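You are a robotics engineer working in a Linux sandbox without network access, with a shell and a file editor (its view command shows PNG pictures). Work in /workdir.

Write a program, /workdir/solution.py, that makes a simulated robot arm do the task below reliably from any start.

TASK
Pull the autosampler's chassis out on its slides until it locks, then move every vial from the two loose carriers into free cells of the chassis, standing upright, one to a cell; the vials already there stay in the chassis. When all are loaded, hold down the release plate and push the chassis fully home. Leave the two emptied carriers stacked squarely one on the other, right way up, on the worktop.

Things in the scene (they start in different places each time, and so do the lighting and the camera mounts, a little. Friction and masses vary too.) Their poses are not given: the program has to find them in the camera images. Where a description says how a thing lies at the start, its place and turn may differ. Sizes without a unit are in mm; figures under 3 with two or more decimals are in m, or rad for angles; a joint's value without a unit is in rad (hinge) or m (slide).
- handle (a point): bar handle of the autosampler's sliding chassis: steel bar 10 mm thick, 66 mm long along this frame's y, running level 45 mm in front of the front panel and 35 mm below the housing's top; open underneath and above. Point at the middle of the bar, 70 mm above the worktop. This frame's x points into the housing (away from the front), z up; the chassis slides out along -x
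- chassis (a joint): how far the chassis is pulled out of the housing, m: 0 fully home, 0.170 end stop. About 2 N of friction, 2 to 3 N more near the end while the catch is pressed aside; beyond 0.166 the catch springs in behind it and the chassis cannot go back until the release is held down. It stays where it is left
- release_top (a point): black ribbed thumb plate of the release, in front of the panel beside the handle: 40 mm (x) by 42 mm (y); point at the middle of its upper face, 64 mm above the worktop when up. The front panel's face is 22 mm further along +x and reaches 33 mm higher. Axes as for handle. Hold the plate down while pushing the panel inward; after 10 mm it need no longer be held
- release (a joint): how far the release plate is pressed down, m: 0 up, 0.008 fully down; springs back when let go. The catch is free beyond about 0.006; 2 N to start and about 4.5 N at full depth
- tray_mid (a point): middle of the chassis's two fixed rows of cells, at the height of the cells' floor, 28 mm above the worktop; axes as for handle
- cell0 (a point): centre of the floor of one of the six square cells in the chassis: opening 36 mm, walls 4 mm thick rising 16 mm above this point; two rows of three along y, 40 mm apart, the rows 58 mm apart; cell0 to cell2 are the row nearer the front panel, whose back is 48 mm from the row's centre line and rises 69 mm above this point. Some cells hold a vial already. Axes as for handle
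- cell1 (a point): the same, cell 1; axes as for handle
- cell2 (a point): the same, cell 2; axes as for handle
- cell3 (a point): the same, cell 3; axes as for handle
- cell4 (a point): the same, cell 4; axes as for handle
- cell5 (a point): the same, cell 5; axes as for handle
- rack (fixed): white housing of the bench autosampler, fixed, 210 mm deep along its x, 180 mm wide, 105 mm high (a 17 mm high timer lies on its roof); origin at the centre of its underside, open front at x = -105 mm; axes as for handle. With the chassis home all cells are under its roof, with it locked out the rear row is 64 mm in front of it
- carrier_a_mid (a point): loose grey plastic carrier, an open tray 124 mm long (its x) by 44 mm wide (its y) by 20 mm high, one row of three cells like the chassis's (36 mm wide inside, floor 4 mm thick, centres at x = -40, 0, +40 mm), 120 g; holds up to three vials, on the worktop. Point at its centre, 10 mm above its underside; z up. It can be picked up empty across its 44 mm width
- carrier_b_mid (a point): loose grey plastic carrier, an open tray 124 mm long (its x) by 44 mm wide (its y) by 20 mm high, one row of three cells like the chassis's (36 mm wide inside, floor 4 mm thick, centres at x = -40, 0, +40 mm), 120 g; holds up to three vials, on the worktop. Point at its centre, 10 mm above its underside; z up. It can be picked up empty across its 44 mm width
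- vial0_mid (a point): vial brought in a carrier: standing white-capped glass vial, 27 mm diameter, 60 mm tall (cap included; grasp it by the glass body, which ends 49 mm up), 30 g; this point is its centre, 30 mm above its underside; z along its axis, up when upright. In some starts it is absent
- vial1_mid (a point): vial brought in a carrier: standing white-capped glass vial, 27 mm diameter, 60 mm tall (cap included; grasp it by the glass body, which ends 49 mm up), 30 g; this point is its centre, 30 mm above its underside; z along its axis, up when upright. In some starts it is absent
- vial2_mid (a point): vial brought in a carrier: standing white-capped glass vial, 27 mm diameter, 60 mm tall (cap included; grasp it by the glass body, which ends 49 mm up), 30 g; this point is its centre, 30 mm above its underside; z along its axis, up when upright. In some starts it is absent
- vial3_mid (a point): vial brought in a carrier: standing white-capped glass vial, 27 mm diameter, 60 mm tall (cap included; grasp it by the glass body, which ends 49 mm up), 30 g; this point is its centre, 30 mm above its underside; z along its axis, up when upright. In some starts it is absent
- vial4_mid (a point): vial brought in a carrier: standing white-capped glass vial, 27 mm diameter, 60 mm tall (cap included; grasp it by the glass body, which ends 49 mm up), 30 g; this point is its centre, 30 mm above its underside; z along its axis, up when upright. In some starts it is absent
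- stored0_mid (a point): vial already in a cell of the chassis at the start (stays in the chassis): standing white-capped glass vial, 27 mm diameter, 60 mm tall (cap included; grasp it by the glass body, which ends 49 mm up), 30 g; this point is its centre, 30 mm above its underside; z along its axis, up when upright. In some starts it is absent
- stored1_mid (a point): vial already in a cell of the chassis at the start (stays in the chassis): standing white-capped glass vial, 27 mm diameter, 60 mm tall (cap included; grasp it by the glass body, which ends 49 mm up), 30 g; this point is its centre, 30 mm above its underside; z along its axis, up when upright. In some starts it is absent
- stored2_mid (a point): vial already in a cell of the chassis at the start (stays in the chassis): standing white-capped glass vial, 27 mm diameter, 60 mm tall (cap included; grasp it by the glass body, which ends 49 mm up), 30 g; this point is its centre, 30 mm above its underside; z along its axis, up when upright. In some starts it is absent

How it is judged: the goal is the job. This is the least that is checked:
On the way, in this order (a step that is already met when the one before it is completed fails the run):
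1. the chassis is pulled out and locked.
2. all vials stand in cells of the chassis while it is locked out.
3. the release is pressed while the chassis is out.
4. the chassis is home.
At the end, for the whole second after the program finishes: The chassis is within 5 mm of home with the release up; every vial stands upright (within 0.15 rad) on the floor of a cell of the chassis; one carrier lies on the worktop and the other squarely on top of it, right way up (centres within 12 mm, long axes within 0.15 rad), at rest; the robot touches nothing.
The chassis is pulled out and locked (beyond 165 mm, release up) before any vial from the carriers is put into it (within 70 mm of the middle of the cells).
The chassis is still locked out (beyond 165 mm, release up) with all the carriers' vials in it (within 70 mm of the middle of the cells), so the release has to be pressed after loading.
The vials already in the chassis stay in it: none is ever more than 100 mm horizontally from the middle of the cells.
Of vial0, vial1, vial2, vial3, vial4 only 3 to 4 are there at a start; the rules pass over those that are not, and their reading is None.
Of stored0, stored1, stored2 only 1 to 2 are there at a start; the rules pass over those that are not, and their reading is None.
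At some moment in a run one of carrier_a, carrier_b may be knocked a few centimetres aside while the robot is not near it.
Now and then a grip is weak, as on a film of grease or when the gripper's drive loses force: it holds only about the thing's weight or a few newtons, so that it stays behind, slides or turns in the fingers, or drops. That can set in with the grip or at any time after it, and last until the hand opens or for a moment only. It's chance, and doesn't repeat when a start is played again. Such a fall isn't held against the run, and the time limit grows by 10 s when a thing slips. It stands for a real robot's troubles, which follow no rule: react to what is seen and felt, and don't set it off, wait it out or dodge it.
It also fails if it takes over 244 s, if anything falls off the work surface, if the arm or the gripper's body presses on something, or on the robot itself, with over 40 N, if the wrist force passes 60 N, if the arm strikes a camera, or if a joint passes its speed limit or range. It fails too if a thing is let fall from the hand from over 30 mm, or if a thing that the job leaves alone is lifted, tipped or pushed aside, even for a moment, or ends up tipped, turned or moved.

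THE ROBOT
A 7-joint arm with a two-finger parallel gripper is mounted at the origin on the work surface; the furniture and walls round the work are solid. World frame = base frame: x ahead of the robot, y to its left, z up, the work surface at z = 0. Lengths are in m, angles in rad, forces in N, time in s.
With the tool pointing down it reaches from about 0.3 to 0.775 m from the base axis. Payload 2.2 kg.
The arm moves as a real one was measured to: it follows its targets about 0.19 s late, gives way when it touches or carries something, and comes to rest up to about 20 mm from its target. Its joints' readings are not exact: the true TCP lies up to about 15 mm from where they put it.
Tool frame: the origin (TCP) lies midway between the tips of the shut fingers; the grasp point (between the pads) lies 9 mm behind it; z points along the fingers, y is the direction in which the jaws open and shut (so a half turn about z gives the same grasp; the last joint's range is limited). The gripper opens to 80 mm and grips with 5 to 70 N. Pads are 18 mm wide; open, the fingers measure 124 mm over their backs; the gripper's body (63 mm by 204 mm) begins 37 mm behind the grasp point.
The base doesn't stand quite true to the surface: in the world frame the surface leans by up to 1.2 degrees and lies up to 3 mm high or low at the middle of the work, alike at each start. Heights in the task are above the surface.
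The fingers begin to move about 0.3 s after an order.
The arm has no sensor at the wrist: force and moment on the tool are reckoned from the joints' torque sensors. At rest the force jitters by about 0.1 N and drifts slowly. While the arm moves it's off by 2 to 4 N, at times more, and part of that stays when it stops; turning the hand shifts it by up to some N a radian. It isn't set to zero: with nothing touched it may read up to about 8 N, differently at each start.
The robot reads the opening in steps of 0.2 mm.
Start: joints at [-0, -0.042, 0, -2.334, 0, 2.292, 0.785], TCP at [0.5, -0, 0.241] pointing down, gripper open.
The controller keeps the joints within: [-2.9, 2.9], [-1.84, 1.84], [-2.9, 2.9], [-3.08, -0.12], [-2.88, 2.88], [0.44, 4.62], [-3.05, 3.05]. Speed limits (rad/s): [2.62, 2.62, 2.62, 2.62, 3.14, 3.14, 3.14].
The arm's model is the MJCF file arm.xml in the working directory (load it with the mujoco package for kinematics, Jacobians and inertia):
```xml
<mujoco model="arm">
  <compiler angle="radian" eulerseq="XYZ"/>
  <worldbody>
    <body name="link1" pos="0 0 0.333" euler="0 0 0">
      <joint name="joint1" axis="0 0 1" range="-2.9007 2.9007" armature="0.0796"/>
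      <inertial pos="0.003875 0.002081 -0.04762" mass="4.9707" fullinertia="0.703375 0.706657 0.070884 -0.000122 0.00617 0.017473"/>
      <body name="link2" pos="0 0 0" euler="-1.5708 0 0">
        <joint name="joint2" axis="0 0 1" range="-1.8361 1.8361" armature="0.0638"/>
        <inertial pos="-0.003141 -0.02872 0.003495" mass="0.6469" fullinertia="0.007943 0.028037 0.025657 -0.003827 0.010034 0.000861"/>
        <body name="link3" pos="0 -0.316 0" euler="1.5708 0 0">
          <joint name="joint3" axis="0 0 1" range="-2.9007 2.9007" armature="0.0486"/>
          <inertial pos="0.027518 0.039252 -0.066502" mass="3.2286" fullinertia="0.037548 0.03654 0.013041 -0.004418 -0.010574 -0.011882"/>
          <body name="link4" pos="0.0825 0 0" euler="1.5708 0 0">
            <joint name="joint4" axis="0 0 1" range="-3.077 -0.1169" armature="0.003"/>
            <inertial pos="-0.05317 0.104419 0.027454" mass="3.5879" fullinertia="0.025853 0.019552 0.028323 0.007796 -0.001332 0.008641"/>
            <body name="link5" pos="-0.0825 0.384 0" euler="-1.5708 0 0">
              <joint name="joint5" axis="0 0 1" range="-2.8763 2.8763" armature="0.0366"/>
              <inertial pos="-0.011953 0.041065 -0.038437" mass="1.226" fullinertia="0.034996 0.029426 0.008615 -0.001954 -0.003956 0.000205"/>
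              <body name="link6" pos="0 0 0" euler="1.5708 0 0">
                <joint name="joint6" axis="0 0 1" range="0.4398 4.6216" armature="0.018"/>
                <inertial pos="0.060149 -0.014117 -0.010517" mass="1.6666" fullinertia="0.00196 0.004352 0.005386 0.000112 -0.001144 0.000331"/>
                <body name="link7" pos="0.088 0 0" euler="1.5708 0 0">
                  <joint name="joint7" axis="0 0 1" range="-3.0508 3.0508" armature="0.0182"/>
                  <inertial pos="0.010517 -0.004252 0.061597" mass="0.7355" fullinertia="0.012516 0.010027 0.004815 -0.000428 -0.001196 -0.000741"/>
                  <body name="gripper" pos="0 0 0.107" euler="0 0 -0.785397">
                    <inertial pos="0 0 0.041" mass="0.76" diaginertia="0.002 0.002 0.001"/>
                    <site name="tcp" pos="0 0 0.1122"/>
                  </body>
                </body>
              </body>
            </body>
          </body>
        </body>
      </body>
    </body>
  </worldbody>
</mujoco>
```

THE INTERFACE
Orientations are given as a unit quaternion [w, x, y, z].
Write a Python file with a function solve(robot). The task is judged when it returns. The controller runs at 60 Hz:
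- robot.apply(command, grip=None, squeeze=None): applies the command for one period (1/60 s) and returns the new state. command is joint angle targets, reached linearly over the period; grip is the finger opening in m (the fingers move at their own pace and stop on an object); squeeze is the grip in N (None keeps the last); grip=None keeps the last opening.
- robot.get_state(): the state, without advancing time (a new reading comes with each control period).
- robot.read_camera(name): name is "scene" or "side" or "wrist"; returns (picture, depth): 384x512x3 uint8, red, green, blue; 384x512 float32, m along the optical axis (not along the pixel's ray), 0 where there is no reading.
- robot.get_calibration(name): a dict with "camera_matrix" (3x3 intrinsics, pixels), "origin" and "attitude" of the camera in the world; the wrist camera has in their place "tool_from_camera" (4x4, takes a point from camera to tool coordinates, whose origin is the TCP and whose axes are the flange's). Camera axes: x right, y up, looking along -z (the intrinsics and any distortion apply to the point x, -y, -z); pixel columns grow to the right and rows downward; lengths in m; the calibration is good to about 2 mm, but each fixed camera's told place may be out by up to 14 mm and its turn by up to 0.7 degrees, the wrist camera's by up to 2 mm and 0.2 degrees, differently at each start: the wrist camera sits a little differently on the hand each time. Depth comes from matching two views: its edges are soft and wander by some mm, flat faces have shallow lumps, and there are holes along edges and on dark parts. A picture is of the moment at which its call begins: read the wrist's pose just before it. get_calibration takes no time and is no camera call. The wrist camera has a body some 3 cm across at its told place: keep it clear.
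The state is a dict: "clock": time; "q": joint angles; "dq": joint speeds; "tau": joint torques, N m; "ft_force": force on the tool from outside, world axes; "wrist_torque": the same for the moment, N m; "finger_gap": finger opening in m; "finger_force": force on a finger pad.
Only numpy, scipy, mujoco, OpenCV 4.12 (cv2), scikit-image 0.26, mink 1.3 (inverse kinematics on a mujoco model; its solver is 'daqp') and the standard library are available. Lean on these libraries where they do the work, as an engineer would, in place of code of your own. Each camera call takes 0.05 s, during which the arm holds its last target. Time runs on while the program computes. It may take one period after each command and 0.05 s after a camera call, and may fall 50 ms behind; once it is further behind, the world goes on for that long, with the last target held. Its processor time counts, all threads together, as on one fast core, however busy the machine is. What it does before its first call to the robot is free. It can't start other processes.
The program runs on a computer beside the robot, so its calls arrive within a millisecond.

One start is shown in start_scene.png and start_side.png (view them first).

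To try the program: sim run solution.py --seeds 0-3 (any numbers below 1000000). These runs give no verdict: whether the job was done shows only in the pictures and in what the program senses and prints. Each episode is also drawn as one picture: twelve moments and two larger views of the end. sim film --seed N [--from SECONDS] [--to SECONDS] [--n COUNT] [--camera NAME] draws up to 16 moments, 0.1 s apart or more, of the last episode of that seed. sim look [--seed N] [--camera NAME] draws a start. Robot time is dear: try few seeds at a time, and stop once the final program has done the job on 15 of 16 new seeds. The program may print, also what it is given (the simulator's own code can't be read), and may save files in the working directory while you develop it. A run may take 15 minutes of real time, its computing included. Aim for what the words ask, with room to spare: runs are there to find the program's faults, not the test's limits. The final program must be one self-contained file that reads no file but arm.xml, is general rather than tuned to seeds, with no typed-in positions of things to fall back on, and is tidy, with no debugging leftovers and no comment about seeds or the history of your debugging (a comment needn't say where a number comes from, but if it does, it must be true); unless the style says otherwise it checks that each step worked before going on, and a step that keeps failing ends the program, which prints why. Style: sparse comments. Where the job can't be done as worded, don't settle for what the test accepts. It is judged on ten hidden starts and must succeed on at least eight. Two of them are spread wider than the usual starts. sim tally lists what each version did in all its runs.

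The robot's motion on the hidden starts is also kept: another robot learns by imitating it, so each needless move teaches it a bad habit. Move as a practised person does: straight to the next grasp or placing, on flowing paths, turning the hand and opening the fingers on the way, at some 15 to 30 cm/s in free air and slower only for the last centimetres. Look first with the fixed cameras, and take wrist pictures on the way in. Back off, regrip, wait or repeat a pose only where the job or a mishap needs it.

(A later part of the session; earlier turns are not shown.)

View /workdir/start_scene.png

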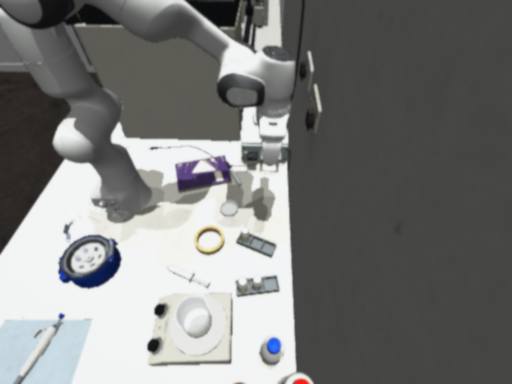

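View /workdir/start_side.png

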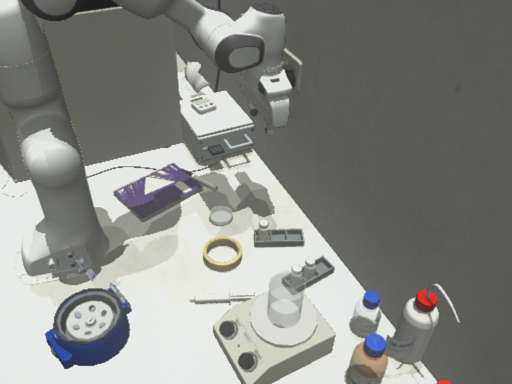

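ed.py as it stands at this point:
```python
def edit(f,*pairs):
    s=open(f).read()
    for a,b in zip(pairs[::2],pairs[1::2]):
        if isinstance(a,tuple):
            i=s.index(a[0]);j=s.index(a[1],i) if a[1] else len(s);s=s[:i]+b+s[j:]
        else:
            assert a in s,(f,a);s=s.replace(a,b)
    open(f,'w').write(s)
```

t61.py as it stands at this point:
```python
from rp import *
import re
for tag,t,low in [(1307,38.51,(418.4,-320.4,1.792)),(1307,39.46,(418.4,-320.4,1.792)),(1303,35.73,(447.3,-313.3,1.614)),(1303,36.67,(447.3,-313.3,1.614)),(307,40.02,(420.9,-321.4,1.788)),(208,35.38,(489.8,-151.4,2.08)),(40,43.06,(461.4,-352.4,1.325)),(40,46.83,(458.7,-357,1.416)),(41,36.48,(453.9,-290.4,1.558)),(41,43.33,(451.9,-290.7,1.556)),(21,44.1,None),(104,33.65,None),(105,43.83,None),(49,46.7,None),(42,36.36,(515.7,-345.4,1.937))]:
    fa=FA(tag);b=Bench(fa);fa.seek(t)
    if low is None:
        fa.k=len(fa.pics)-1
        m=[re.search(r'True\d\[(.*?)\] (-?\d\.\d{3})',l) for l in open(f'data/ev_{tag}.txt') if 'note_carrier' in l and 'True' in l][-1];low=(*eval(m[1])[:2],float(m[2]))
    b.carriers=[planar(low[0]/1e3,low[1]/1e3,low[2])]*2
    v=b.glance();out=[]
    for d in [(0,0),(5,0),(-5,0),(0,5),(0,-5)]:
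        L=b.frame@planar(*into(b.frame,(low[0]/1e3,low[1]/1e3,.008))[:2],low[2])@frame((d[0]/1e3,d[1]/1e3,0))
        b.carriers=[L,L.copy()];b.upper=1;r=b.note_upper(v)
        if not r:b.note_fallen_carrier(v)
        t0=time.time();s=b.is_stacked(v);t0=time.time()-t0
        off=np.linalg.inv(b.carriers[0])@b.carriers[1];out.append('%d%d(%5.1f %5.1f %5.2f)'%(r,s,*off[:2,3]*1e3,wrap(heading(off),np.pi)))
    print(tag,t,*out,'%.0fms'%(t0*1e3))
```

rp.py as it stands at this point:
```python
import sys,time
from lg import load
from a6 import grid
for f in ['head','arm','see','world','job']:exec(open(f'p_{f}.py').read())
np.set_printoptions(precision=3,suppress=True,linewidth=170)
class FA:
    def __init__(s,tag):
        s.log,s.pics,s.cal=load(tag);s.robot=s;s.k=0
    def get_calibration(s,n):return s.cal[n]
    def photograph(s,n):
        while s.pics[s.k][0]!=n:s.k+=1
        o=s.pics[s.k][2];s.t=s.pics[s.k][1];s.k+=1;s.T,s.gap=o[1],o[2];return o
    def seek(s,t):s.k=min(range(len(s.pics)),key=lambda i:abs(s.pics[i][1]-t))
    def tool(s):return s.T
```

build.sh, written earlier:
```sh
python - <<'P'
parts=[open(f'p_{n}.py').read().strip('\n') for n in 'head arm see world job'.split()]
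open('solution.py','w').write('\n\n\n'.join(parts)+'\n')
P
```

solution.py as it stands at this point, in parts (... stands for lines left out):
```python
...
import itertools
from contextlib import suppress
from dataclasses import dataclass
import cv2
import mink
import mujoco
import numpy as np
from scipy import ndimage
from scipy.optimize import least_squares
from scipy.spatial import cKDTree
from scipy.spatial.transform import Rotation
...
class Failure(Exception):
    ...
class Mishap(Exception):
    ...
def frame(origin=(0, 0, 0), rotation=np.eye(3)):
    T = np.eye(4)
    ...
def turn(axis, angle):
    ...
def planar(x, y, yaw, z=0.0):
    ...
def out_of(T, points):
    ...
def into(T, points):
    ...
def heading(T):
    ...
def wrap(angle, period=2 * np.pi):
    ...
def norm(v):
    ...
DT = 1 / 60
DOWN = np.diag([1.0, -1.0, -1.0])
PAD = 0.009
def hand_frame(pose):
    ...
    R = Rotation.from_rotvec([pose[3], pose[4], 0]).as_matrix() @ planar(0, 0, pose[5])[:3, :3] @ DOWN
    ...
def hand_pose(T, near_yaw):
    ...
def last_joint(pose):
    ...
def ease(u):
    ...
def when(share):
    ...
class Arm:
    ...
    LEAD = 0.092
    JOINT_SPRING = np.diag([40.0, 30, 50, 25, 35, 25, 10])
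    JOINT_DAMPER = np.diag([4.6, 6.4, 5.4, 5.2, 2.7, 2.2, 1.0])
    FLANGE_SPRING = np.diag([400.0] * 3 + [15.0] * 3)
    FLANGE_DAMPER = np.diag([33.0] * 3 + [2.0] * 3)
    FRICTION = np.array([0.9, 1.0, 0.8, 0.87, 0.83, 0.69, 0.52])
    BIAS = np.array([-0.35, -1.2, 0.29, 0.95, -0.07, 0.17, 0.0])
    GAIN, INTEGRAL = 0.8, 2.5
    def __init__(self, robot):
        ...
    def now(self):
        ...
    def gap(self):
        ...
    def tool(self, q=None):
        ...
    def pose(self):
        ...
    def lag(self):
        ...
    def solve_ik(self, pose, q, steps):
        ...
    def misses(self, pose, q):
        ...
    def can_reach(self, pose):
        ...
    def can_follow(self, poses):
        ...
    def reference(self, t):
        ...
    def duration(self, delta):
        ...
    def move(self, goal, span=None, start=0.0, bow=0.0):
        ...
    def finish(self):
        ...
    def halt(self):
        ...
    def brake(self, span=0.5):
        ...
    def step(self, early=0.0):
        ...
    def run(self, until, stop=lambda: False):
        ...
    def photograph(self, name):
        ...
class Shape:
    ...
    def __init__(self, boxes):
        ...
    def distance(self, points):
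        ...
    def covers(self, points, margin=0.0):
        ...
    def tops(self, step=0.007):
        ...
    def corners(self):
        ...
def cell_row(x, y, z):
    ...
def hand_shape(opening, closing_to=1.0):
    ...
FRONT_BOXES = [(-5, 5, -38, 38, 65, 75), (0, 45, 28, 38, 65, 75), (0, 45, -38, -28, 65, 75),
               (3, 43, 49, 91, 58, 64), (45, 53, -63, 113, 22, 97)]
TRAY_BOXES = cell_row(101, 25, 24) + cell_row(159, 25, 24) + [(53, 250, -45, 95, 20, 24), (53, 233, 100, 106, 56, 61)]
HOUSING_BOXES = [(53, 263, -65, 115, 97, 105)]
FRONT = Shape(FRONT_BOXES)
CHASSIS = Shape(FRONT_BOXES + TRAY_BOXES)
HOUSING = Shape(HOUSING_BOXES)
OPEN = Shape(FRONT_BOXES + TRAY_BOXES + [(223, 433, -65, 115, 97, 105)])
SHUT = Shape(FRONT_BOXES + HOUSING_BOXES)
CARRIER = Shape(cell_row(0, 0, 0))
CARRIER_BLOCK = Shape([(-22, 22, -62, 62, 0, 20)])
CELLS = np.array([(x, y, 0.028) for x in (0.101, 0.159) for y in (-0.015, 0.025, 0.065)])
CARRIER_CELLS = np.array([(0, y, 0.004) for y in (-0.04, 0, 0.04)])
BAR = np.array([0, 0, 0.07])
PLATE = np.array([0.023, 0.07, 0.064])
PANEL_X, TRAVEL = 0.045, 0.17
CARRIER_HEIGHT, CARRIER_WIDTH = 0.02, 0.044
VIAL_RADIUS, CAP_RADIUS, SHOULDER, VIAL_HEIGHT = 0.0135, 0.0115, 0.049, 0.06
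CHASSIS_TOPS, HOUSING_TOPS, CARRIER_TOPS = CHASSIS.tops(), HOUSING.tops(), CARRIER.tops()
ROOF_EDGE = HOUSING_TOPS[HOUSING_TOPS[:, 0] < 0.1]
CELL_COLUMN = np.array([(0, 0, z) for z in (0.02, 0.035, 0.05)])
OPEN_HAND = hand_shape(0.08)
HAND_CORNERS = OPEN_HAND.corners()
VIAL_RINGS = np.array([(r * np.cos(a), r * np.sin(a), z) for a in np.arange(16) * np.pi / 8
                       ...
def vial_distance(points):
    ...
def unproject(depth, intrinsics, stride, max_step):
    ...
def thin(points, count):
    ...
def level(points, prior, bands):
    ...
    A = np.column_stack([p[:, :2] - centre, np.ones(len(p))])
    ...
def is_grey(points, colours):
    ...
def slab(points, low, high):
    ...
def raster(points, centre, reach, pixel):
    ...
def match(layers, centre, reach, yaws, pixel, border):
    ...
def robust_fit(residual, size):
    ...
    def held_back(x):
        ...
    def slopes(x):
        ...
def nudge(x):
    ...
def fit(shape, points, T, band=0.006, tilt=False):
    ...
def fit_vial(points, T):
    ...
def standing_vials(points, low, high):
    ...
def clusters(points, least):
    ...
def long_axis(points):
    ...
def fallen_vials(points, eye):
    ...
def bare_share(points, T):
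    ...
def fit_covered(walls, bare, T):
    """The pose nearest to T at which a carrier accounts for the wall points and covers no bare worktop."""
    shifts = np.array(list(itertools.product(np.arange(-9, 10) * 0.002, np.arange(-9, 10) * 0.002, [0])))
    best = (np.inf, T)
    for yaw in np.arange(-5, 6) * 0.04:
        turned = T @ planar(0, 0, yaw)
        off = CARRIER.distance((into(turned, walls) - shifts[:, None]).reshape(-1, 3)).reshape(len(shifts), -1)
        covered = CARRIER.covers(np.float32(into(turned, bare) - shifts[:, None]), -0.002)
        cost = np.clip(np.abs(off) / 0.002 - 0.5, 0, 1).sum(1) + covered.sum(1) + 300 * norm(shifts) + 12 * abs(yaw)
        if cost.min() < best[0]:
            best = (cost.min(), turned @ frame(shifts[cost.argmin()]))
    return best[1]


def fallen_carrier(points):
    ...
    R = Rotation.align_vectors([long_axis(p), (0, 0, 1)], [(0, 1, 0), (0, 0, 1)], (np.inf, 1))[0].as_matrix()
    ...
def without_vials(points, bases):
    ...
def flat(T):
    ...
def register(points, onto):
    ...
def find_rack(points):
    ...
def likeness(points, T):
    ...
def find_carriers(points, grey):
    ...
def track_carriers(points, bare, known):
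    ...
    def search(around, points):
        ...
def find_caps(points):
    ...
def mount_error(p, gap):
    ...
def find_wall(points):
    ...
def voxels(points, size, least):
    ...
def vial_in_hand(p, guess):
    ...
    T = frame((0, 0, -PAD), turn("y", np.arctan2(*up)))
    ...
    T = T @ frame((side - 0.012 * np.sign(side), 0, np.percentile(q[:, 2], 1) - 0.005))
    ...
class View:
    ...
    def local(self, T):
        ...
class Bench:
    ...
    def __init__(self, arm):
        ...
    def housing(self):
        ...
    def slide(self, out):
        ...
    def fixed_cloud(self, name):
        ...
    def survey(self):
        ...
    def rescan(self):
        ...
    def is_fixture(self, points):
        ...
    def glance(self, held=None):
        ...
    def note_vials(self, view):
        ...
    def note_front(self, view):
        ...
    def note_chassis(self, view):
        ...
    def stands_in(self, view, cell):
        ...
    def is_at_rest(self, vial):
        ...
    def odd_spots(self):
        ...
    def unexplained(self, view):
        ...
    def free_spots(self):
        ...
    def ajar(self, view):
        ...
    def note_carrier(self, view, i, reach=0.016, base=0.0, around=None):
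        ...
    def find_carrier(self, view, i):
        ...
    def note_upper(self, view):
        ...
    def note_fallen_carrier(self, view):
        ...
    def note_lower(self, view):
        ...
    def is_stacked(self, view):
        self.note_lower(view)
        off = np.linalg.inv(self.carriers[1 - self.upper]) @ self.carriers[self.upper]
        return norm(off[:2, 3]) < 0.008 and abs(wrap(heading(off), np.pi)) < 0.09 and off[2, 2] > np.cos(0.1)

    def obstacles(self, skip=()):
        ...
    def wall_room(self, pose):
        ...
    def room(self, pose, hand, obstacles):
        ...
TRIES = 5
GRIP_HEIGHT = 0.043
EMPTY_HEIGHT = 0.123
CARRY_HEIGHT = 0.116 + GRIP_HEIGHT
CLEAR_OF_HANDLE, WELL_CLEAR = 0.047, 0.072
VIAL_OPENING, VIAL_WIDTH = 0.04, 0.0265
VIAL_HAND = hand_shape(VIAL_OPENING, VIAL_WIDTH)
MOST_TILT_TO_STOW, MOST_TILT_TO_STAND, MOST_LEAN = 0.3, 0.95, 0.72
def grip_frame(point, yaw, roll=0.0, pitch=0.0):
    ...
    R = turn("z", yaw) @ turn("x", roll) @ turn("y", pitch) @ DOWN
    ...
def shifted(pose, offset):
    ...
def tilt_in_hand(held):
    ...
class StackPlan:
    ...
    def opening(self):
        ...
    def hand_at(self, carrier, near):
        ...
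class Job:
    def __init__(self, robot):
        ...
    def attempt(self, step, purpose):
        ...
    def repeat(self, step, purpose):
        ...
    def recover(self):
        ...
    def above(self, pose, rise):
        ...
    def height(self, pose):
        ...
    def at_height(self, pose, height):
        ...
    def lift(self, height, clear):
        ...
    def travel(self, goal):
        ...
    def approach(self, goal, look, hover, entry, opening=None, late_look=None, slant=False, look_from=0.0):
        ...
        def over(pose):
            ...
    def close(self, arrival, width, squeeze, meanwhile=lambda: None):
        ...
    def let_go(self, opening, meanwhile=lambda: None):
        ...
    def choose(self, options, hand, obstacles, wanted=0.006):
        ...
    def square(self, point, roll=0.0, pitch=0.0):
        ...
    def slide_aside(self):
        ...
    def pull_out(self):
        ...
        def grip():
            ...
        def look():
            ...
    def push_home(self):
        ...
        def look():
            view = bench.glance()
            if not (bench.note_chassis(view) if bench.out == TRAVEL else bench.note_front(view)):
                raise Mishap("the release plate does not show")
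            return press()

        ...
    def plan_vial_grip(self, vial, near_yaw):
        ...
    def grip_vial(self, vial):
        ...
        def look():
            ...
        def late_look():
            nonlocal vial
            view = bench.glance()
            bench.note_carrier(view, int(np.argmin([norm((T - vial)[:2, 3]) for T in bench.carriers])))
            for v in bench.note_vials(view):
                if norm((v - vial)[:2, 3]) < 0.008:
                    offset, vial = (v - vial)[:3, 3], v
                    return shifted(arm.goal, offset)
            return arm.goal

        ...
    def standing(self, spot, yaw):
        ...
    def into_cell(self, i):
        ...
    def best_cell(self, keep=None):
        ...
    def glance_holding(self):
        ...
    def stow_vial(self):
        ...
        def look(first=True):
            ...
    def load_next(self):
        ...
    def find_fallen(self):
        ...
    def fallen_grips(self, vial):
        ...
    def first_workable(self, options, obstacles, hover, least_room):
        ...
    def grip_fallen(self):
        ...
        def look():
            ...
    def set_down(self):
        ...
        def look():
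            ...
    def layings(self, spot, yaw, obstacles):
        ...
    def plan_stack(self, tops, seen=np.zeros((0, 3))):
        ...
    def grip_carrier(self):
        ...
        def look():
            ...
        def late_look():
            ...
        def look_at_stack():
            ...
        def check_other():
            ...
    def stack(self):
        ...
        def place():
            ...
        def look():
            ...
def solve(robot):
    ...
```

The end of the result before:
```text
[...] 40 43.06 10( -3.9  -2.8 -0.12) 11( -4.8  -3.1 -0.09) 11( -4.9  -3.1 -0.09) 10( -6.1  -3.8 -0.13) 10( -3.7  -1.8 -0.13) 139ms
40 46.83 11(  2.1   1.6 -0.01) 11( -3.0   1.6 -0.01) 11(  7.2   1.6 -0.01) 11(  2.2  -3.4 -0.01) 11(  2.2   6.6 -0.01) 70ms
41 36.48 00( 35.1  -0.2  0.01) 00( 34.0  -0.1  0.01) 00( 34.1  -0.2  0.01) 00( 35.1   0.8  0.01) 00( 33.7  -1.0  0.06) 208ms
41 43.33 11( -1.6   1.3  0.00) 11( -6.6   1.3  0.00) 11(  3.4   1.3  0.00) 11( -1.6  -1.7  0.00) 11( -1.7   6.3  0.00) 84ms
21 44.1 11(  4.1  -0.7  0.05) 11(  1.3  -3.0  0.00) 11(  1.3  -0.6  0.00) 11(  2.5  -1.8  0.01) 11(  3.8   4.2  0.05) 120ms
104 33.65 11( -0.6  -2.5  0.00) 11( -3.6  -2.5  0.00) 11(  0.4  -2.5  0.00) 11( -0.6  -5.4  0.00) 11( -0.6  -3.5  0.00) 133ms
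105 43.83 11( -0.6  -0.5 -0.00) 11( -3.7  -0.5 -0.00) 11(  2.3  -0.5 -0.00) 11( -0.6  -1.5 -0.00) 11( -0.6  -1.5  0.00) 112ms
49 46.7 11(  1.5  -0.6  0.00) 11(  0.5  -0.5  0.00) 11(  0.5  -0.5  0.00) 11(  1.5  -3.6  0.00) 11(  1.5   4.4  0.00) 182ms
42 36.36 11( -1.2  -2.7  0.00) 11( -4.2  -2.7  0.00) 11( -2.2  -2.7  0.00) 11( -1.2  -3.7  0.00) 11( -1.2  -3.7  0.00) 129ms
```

```bash
cd /workdir && python - <<'E'
from ed import edit
edit('p_see.py',"300 * norm(shifts) + 20 * abs(yaw)","300 * norm(shifts) + 12 * abs(yaw)")
edit('p_world.py',"abs(wrap(heading(off), np.pi)) < 0.1 and","abs(wrap(heading(off), np.pi)) < 0.09 and")
edit('p_job.py','''        view = bench.glance()
        if not (bench.note_upper(view) and bench.is_stacked(view)):
            raise Mishap("the carriers do not lie squarely one on the other")
        arm.run(arm.finish)
''','''        view = bench.glance()
        arm.run(arm.finish)
        if not (bench.note_upper(view) and bench.is_stacked(view)):
            raise Mishap("the carriers do not lie squarely one on the other")
''')
E
python t61.py | grep '^40\|^21\|^49'; python - <<'E'
from rp import *
e=np.zeros((0,3));print(fit_covered(voxels(e,.004,2),voxels(e,.005,3),np.eye(4)),cKDTree(e[:,:2]).query(e[:,:2]),cKDTree(np.ones((2,2))).query(e[:,:2]),level(e,np.eye(4),(.007,)) if 0 else '')
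E
bash build.sh; (cat solution.py p_log.py p_off.py; echo "OFF=(.004,.011,0.)") > x.py; sim run x.py --seeds 307,303 | tee last.txt | grep -v printed; for T in $(awk '/ tag /{print $2}' last.txt); do awk '$1>35' data/ev_$T.txt | grep -v 'glance\|rescan' | cut -c1-170; echo; done
```

```text
40 43.06 10( -3.9  -2.8 -0.12) 11( -4.8  -3.1 -0.09) 11( -4.9  -3.1 -0.09) 10( -6.1  -3.8 -0.13) 10( -3.7  -1.8 -0.13) 143ms
40 46.83 11(  2.1   1.6 -0.01) 11( -3.0   1.6 -0.01) 11(  7.2   1.6 -0.01) 11(  2.2  -3.4 -0.01) 11(  2.2   6.6 -0.01) 71ms
21 44.1 11(  4.1  -0.7  0.05) 11(  1.3  -3.0  0.00) 11(  1.3  -0.6  0.00) 11(  2.5  -1.8  0.01) 11(  3.8   4.2  0.05) 121ms
49 46.7 11(  1.5  -0.6  0.00) 11(  0.5  -0.5  0.00) 11(  0.5  -0.5  0.00) 11(  1.5  -3.6  0.00) 11(  1.5   4.4  0.00) 176ms
[[1. 0. 0. 0.]
 [0. 1. 0. 0.]
 [0. 0. 1. 0.]
 [0. 0. 0. 1.]] (array([], dtype=float64), array([], dtype=int64)) (array([], dtype=float64), array([], dtype=int64)) 
seed 307: ran (46.1 s, 1.47 s of it while the program computed)
  peaks (forces smoothed over 0.04 s; joint_speed as a share of its limit): {'wrist_N': 13.1, 'joint_speed': 0.62}
    tag 071239
     38.72 is_stacked       87ms !!! False[-1.7, -11.7, -20.0] 0.044
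    38.7 s, trying to stack the carriers: the carriers do not lie squarely one on the other
     39.67 is_stacked       88ms !!! False[-0.7, -11.7, -19.7] 0.045
     44.62 is_stacked      212ms !!! True[-0.2, -1.4, -19.9] 0.000
    Done: the vials are loaded, the chassis is home and the carriers are stacked.
seed 303: ran (42.47 s, 1.7 s of it while the program computed)
  peaks (forces smoothed over 0.04 s; joint_speed as a share of its limit): {'wrist_N': 12.76, 'joint_speed': 0.63}
    tag 612531
     35.98 is_stacked      192ms !!! False[6.5, 12.0, 19.8] -0.007
    36.0 s, trying to stack the carriers: the carriers do not lie squarely one on the other
     36.94 is_stacked      192ms !!! False[7.8, 11.8, 19.7] -0.016
     41.04 is_stacked      119ms !!! True[-2.6, -2.2, 20.0] -0.005
    Done: the vials are loaded, the chassis is home and the carriers are stacked.
seed 303 drawn, picture: /workdir/pics/film_139_303.png
seed 307 drawn, picture: /workdir/pics/film_139_307.png
2 run
 35.07 note_carrier     16ms True0[477.3, -217.9, 8.1] 1.602
 35.07 close           139ms None gap 0.0438 f 35.0 lag [0.0, 0.1, 0.4]
 36.77 note_carrier     24ms True1[418.1, -320.1, 8.2] 1.792
 38.72 note_carrier     30ms True0[405.9, -320.5, 26.6] 1.787
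 38.72 is_stacked       87ms !!! False[-1.7, -11.7, -20.0] 0.044
 38.72 recover         137ms 
 39.67 note_carrier     28ms True0[406.2, -321.4, 27.0] 1.787
 39.67 is_stacked       88ms !!! False[-0.7, -11.7, -19.7] 0.045
 39.67 plan_stack       36ms (0, array([ 0.   , -0.02 ,  0.008]), 0.004, array([ 0.4254, -0.3166,  0.0443, -0.0295, -0.021 ,  1.7875,  0.    ]))
 41.08 note_carrier     28ms True0[406.2, -321.0, 28.1] 1.781
 41.28 close           213ms None gap 0.0037 f 35.0 lag [-0.5, -0.8, 0.6]
 44.62 note_carrier     27ms True0[416.2, -319.3, 28.3] 1.791
 44.62 is_stacked      212ms !!! True[-0.2, -1.4, -19.9] 0.000

 35.98 note_carrier     29ms True1[435.1, -310.8, 28.2] 1.609
 35.98 is_stacked      192ms !!! False[6.5, 12.0, 19.8] -0.007
 35.98 recover         136ms 
 36.94 note_carrier     32ms True1[435.3, -311.5, 28.5] 1.599
 36.94 is_stacked      192ms !!! False[7.8, 11.8, 19.7] -0.016
 36.94 plan_stack       16ms (1, array([ 0.   , -0.02 ,  0.005]), 0.044, array([ 0.455 , -0.3105,  0.0429, -0.0299, -0.0219,  3.1705,  0.2553]))
 37.45 note_carrier     24ms True1[435.3, -311.5, 28.6] 1.609
 37.66 close           238ms None gap 0.0438 f 35.0 lag [-0.0, 0.1, 0.3]
 41.04 note_carrier     32ms True1[447.7, -321.4, 28.8] 1.611
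 41.04 is_stacked      119ms !!! True[-2.6, -2.2, 20.0] -0.005
```

```bash
cd /workdir && bash build.sh; awk 'length>120' solution.py; md5sum solution.py; sim run solution.py --seeds 400-407 | sed 's/peaks (.*limit)//' | grep -v '^  printed'
```

```text
3fed9851ca4f2d4a9e7183d0a39461d9  solution.py
seed 400: ran (38.29 s, 1.07 s of it while the program computed)
  : {'wrist_N': 13.17, 'joint_speed': 0.62}
    Done: the vials are loaded, the chassis is home and the carriers are stacked.
seed 401: ran (40.59 s, 1.02 s of it while the program computed)
  : {'wrist_N': 12.78, 'joint_speed': 0.66}
    Done: the vials are loaded, the chassis is home and the carriers are stacked.
seed 402: ran (43.51 s, 1.06 s of it while the program computed)
  : {'wrist_N': 16.3, 'joint_speed': 0.61}
    Done: the vials are loaded, the chassis is home and the carriers are stacked.
seed 403: ran (45.51 s, 1.32 s of it while the program computed)
  : {'wrist_N': 12.66, 'joint_speed': 0.61}
    Done: the vials are loaded, the chassis is home and the carriers are stacked.
seed 404: ran (35.73 s, 1.02 s of it while the program computed)
  : {'wrist_N': 12.21, 'joint_speed': 0.63}
    Done: the vials are loaded, the chassis is home and the carriers are stacked.
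seed 405: ran (43.99 s, 0.99 s of it while the program computed)
  : {'wrist_N': 12.63, 'joint_speed': 0.63}
    Done: the vials are loaded, the chassis is home and the carriers are stacked.
seed 406: ran (35.43 s, 0.96 s of it while the program computed)
  : {'wrist_N': 12.82, 'joint_speed': 0.64}
    Done: the vials are loaded, the chassis is home and the carriers are stacked.
seed 407: ran (39.53 s, 1.2 s of it while the program computed)
  : {'wrist_N': 12.77, 'joint_speed': 0.67}
    Done: the vials are loaded, the chassis is home and the carriers are stacked.
seed 400 drawn, picture: /workdir/pics/film_147_400.png
seed 401 drawn, picture: /workdir/pics/film_147_401.png
seed 402 drawn, picture: /workdir/pics/film_147_402.png
seed 403 drawn, picture: /workdir/pics/film_147_403.png
seed 404 drawn, picture: /workdir/pics/film_147_404.png
seed 405 drawn, picture: /workdir/pics/film_147_405.png
seed 406 drawn, picture: /workdir/pics/film_147_406.png
seed 407 drawn, picture: /workdir/pics/film_147_407.png
8 run
```

```bash
cd /workdir && sim run solution.py --seeds 408-415 | sed 's/peaks (.*limit)//' | grep -v '^  printed'
```

```text
seed 408: ran (42.64 s, 0.97 s of it while the program computed)
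  : {'wrist_N': 13.11, 'joint_speed': 0.67}
    Done: the vials are loaded, the chassis is home and the carriers are stacked.
seed 409: ran (39.28 s, 0.95 s of it while the program computed)
  : {'wrist_N': 14.04, 'joint_speed': 0.65}
    Done: the vials are loaded, the chassis is home and the carriers are stacked.
seed 410: ran (36.51 s, 0.96 s of it while the program computed)
  : {'wrist_N': 14.3, 'joint_speed': 0.61}
    Done: the vials are loaded, the chassis is home and the carriers are stacked.
seed 411: ran (41.75 s, 0.97 s of it while the program computed)
  : {'wrist_N': 12.76, 'joint_speed': 0.61}
    Done: the vials are loaded, the chassis is home and the carriers are stacked.
seed 412: ran (40.39 s, 1.04 s of it while the program computed)
  : {'wrist_N': 16.07, 'joint_speed': 0.63}
    Done: the vials are loaded, the chassis is home and the carriers are stacked.
seed 413: ran (36.94 s, 1.12 s of it while the program computed)
  : {'wrist_N': 14.68, 'joint_speed': 0.63}
    Done: the vials are loaded, the chassis is home and the carriers are stacked.
seed 414: ran (36.95 s, 0.83 s of it while the program computed)
  : {'wrist_N': 13.09, 'joint_speed': 0.62}
    Done: the vials are loaded, the chassis is home and the carriers are stacked.
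seed 415: ran (44.07 s, 1.15 s of it while the program computed)
  : {'wrist_N': 12.38, 'joint_speed': 0.62}
    Done: the vials are loaded, the chassis is home and the carriers are stacked.
seed 408 drawn, picture: /workdir/pics/film_155_408.png
seed 409 drawn, picture: /workdir/pics/film_155_409.png
seed 410 drawn, picture: /workdir/pics/film_155_410.png
seed 411 drawn, picture: /workdir/pics/film_155_411.png
seed 412 drawn, picture: /workdir/pics/film_155_412.png
seed 413 drawn, picture: /workdir/pics/film_155_413.png
seed 414 drawn, picture: /workdir/pics/film_155_414.png
seed 415 drawn, picture: /workdir/pics/film_155_415.png
8 run
```

```bash
cd /workdir && python - <<'E'
import cv2,glob,numpy as np
for name,seeds in (('a',range(400,408)),('b',range(408,416))):
    ims=[]
    for s in seeds:
        im=cv2.imread(glob.glob(f'pics/film_*_{s}.png')[0])[675:]
        im=cv2.resize(im,(960,360));cv2.putText(im,str(s),(10,350),0,1,(0,0,255),2);ims.append(im)
    cv2.imwrite(f'pics/end_{name}.png',np.vstack([np.hstack(ims[i:i+2]) for i in range(0,8,2)]))
E
sim tally | tail -22; md5sum solution.py
```

View /workdir/pics/end_a.png

View /workdir/pics/end_b.png

```text
versions 1-14: 92 runs
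version 15, inj.py: 4 runs, on seeds 40-41,44,50; peak wrist force 18 N, highest fall 23 mm
version 16, solution.py: 10 runs, on seeds 100-109; peak wrist force 18 N, highest fall 1 mm
version 17, dev.py: 2 runs, on seeds 104-105; peak wrist force 18 N, highest fall 0 mm
version 18, dev.py: 3 runs, on seeds 21,104-105; peak wrist force 19 N, highest fall 1 mm
version 19, solution.py: 11 runs, on seeds 200-210; peak wrist force 19 N, highest fall 1 mm
version 20, dev.py: 1 runs, on seeds 208; peak wrist force 12 N, highest fall 1 mm
version 21, dev.py: 3 runs, on seeds 49,208,307; peak wrist force 14 N, highest fall 1 mm
version 22, x.py: 1 runs, on seeds 42; peak wrist force 13 N, highest fall 1 mm
version 23, solution.py: 8 runs, on seeds 300-307; peak wrist force 14 N, highest fall 1 mm
version 24, x.py: 2 runs, on seeds 303,307; peak wrist force 14 N, highest fall 1 mm
version 25, x.py: 2 runs, on seeds 303,307; peak wrist force 13 N, highest fall 1 mm
version 26, solution.py as it stands: 16 runs, on seeds 400-415; peak wrist force 16 N, highest fall 1 mm
3fed9851ca4f2d4a9e7183d0a39461d9  solution.py
```

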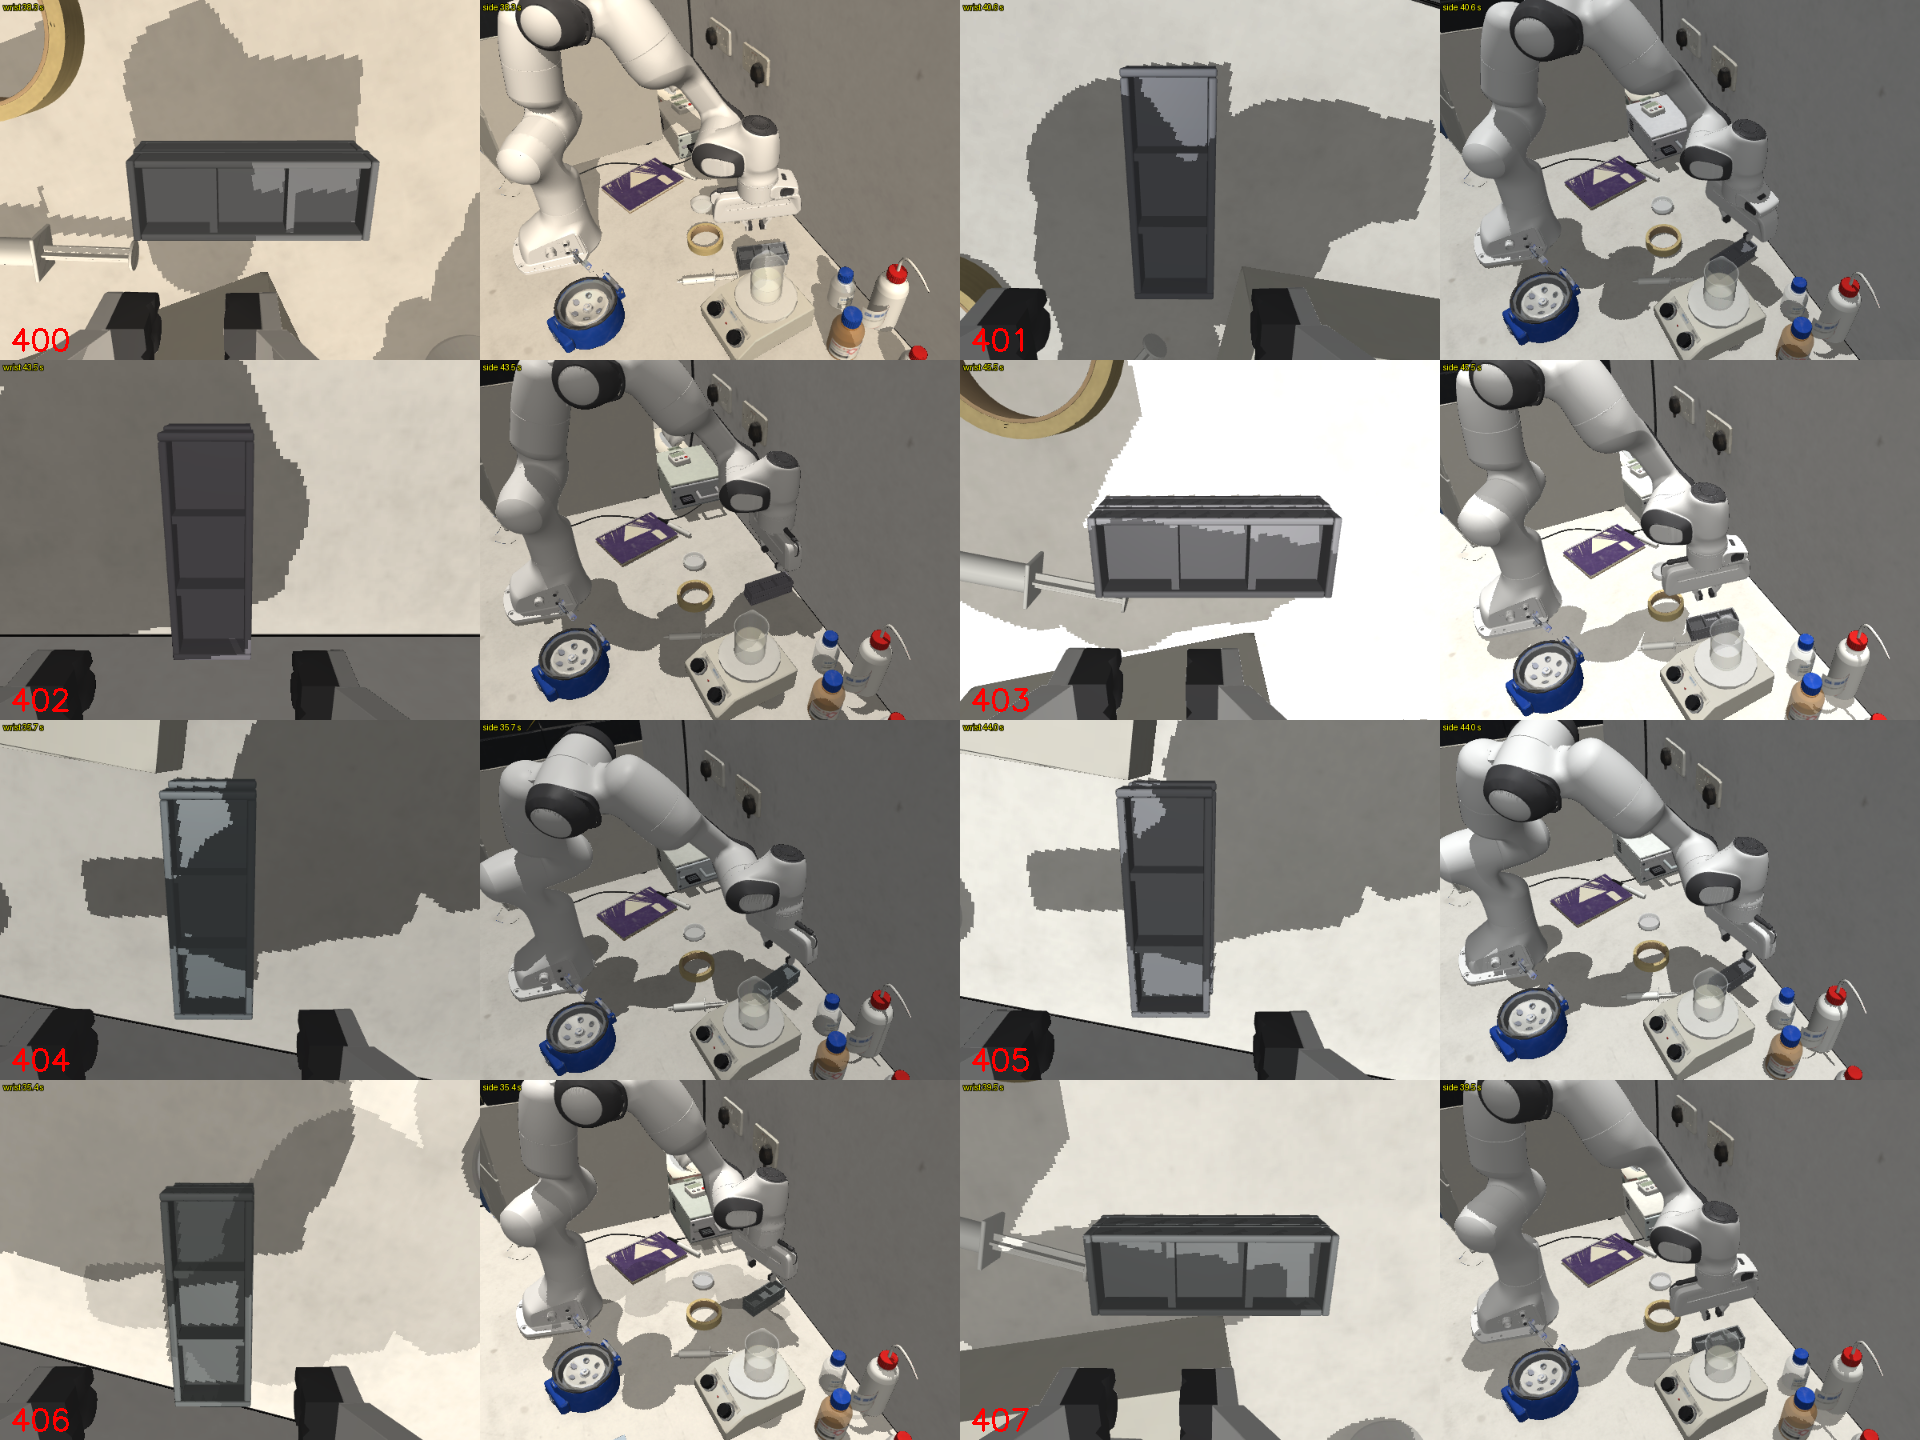

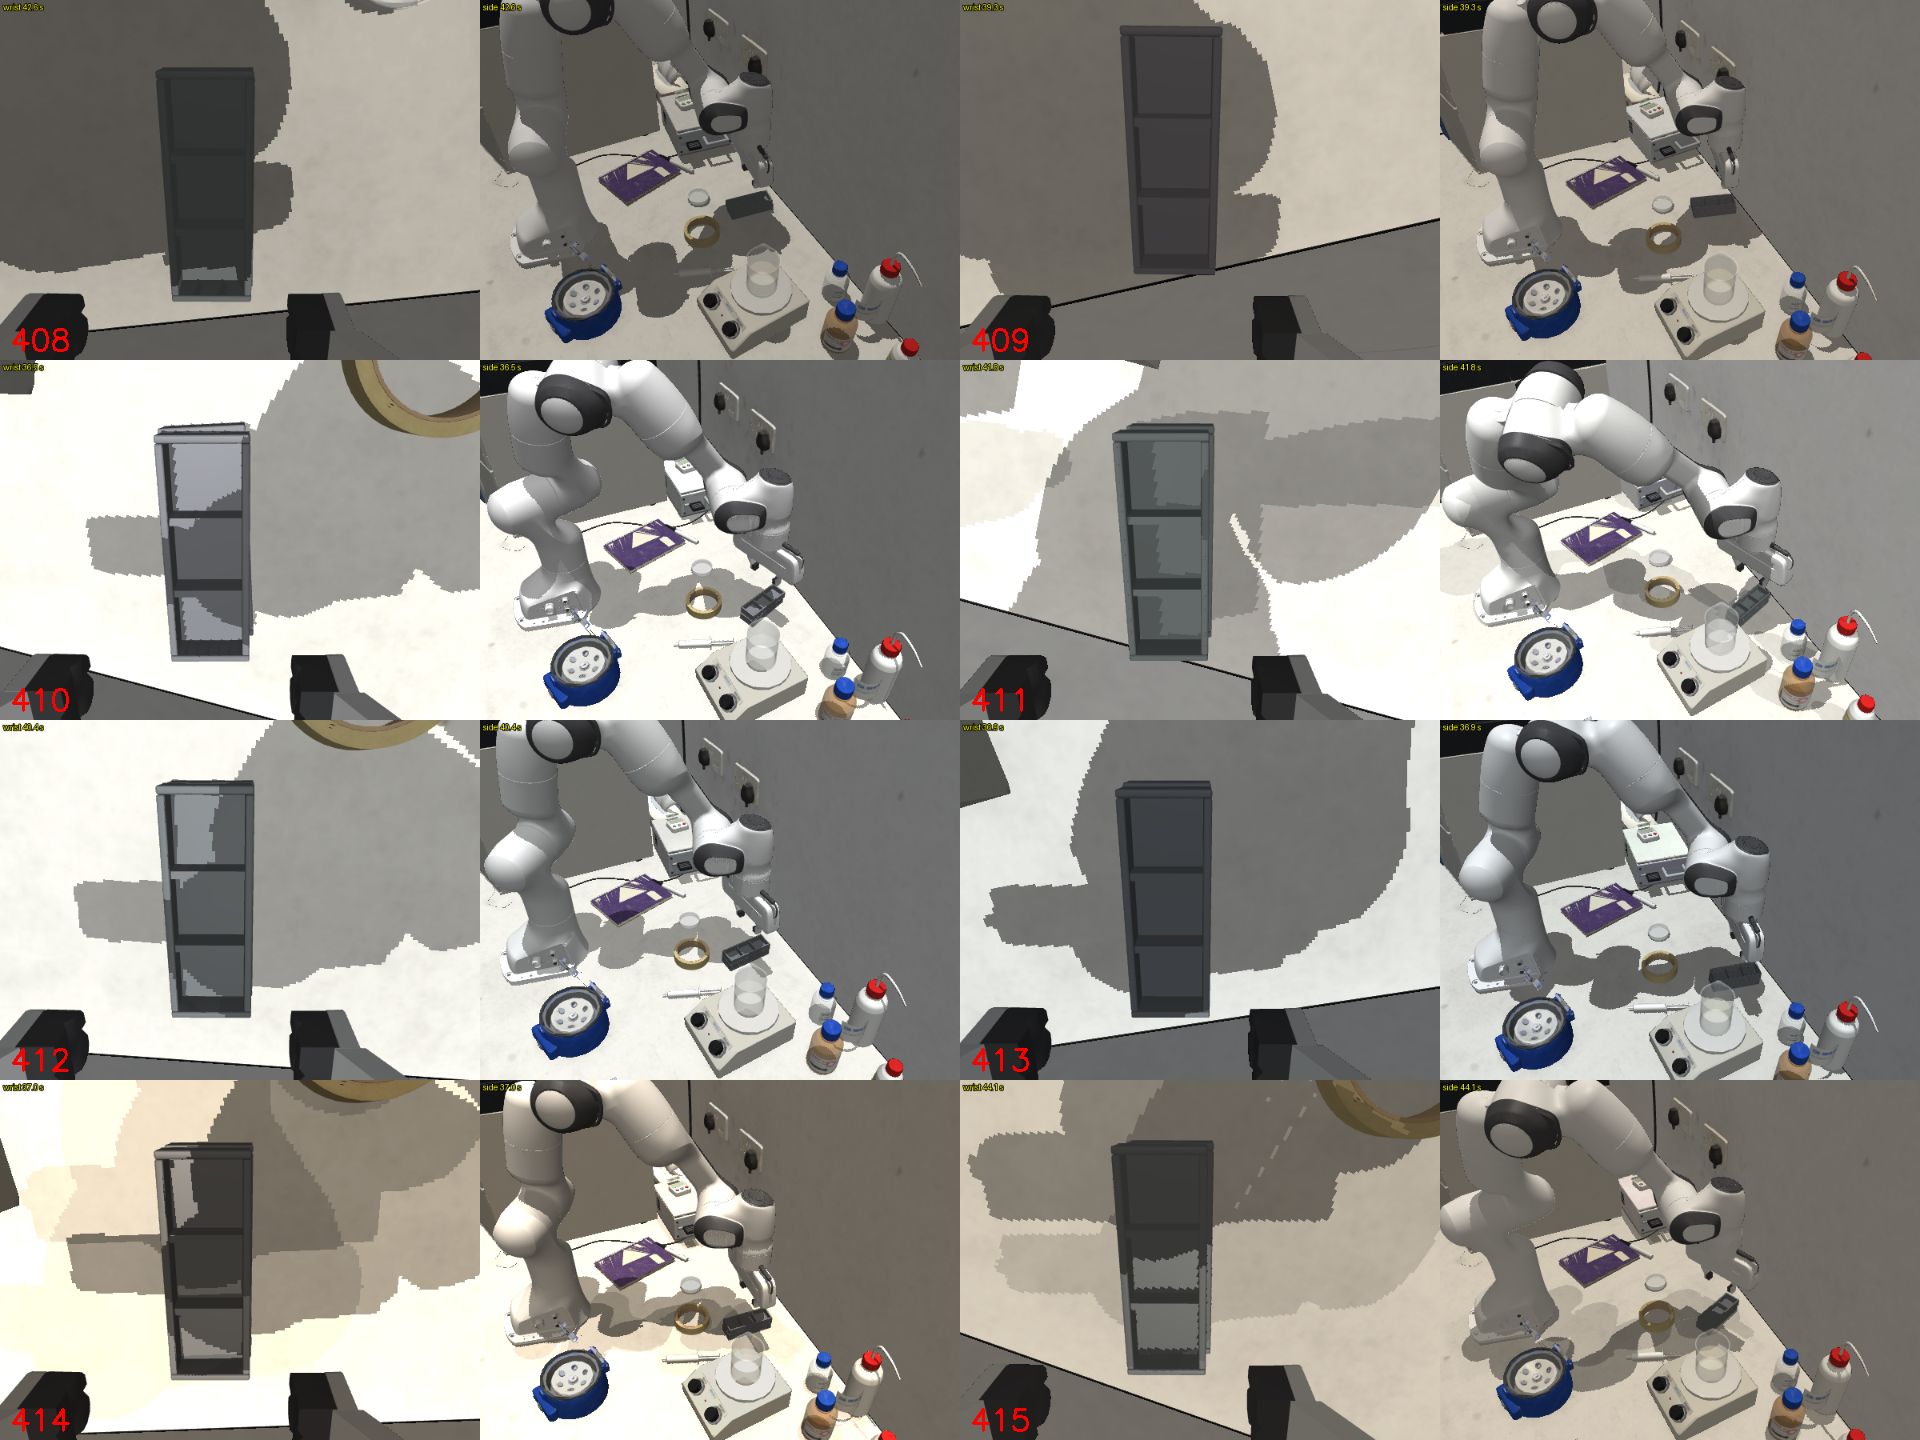

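```bash
cd /workdir && python - <<'E'
import ast,re,collections
s=open('solution.py').read();ast.parse(s)
c=collections.Counter(re.findall(r'[A-Za-z_]\w*',s))
print('unused:',[k for k,v in c.items() if v==1 and re.search(r'(def|class) %s\b|^%s\b.*=|self\.%s\b[^(]*= '%(k,k,k),s,re.M)])
E
grep -n -i 'seed\|DBG\|debug\|open(\|print(\|from_xml' solution.py; wc -l solution.py; tail -18 solution.py
```

```text
unused: []
114:        self.model = mujoco.MjModel.from_xml_path("arm.xml")
1118:                print(f"{self.arm.state['clock']:.1f} s, trying to {purpose}: {mishap}")
1702:        print("Stopped:", failure)
1704:        print("Done: the vials are loaded, the chassis is home and the carriers are stacked.")
1704 solution.py
        view = bench.glance()
        arm.run(arm.finish)
        if not (bench.note_upper(view) and bench.is_stacked(view)):
            raise Mishap("the carriers do not lie squarely one on the other")


def solve(robot):
    try:
        job = Job(robot)
        job.repeat(job.slide_aside, "slide a carrier out of the chassis's way")
        job.attempt(job.pull_out, "pull the chassis out")
        job.repeat(job.load_next, "load the vials")
        job.attempt(job.push_home, "push the chassis home")
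        job.attempt(job.stack, "stack the carriers")
    except Failure as failure:
        print("Stopped:", failure)
    else:
        print("Done: the vials are loaded, the chassis is home and the carriers are stacked.")
```

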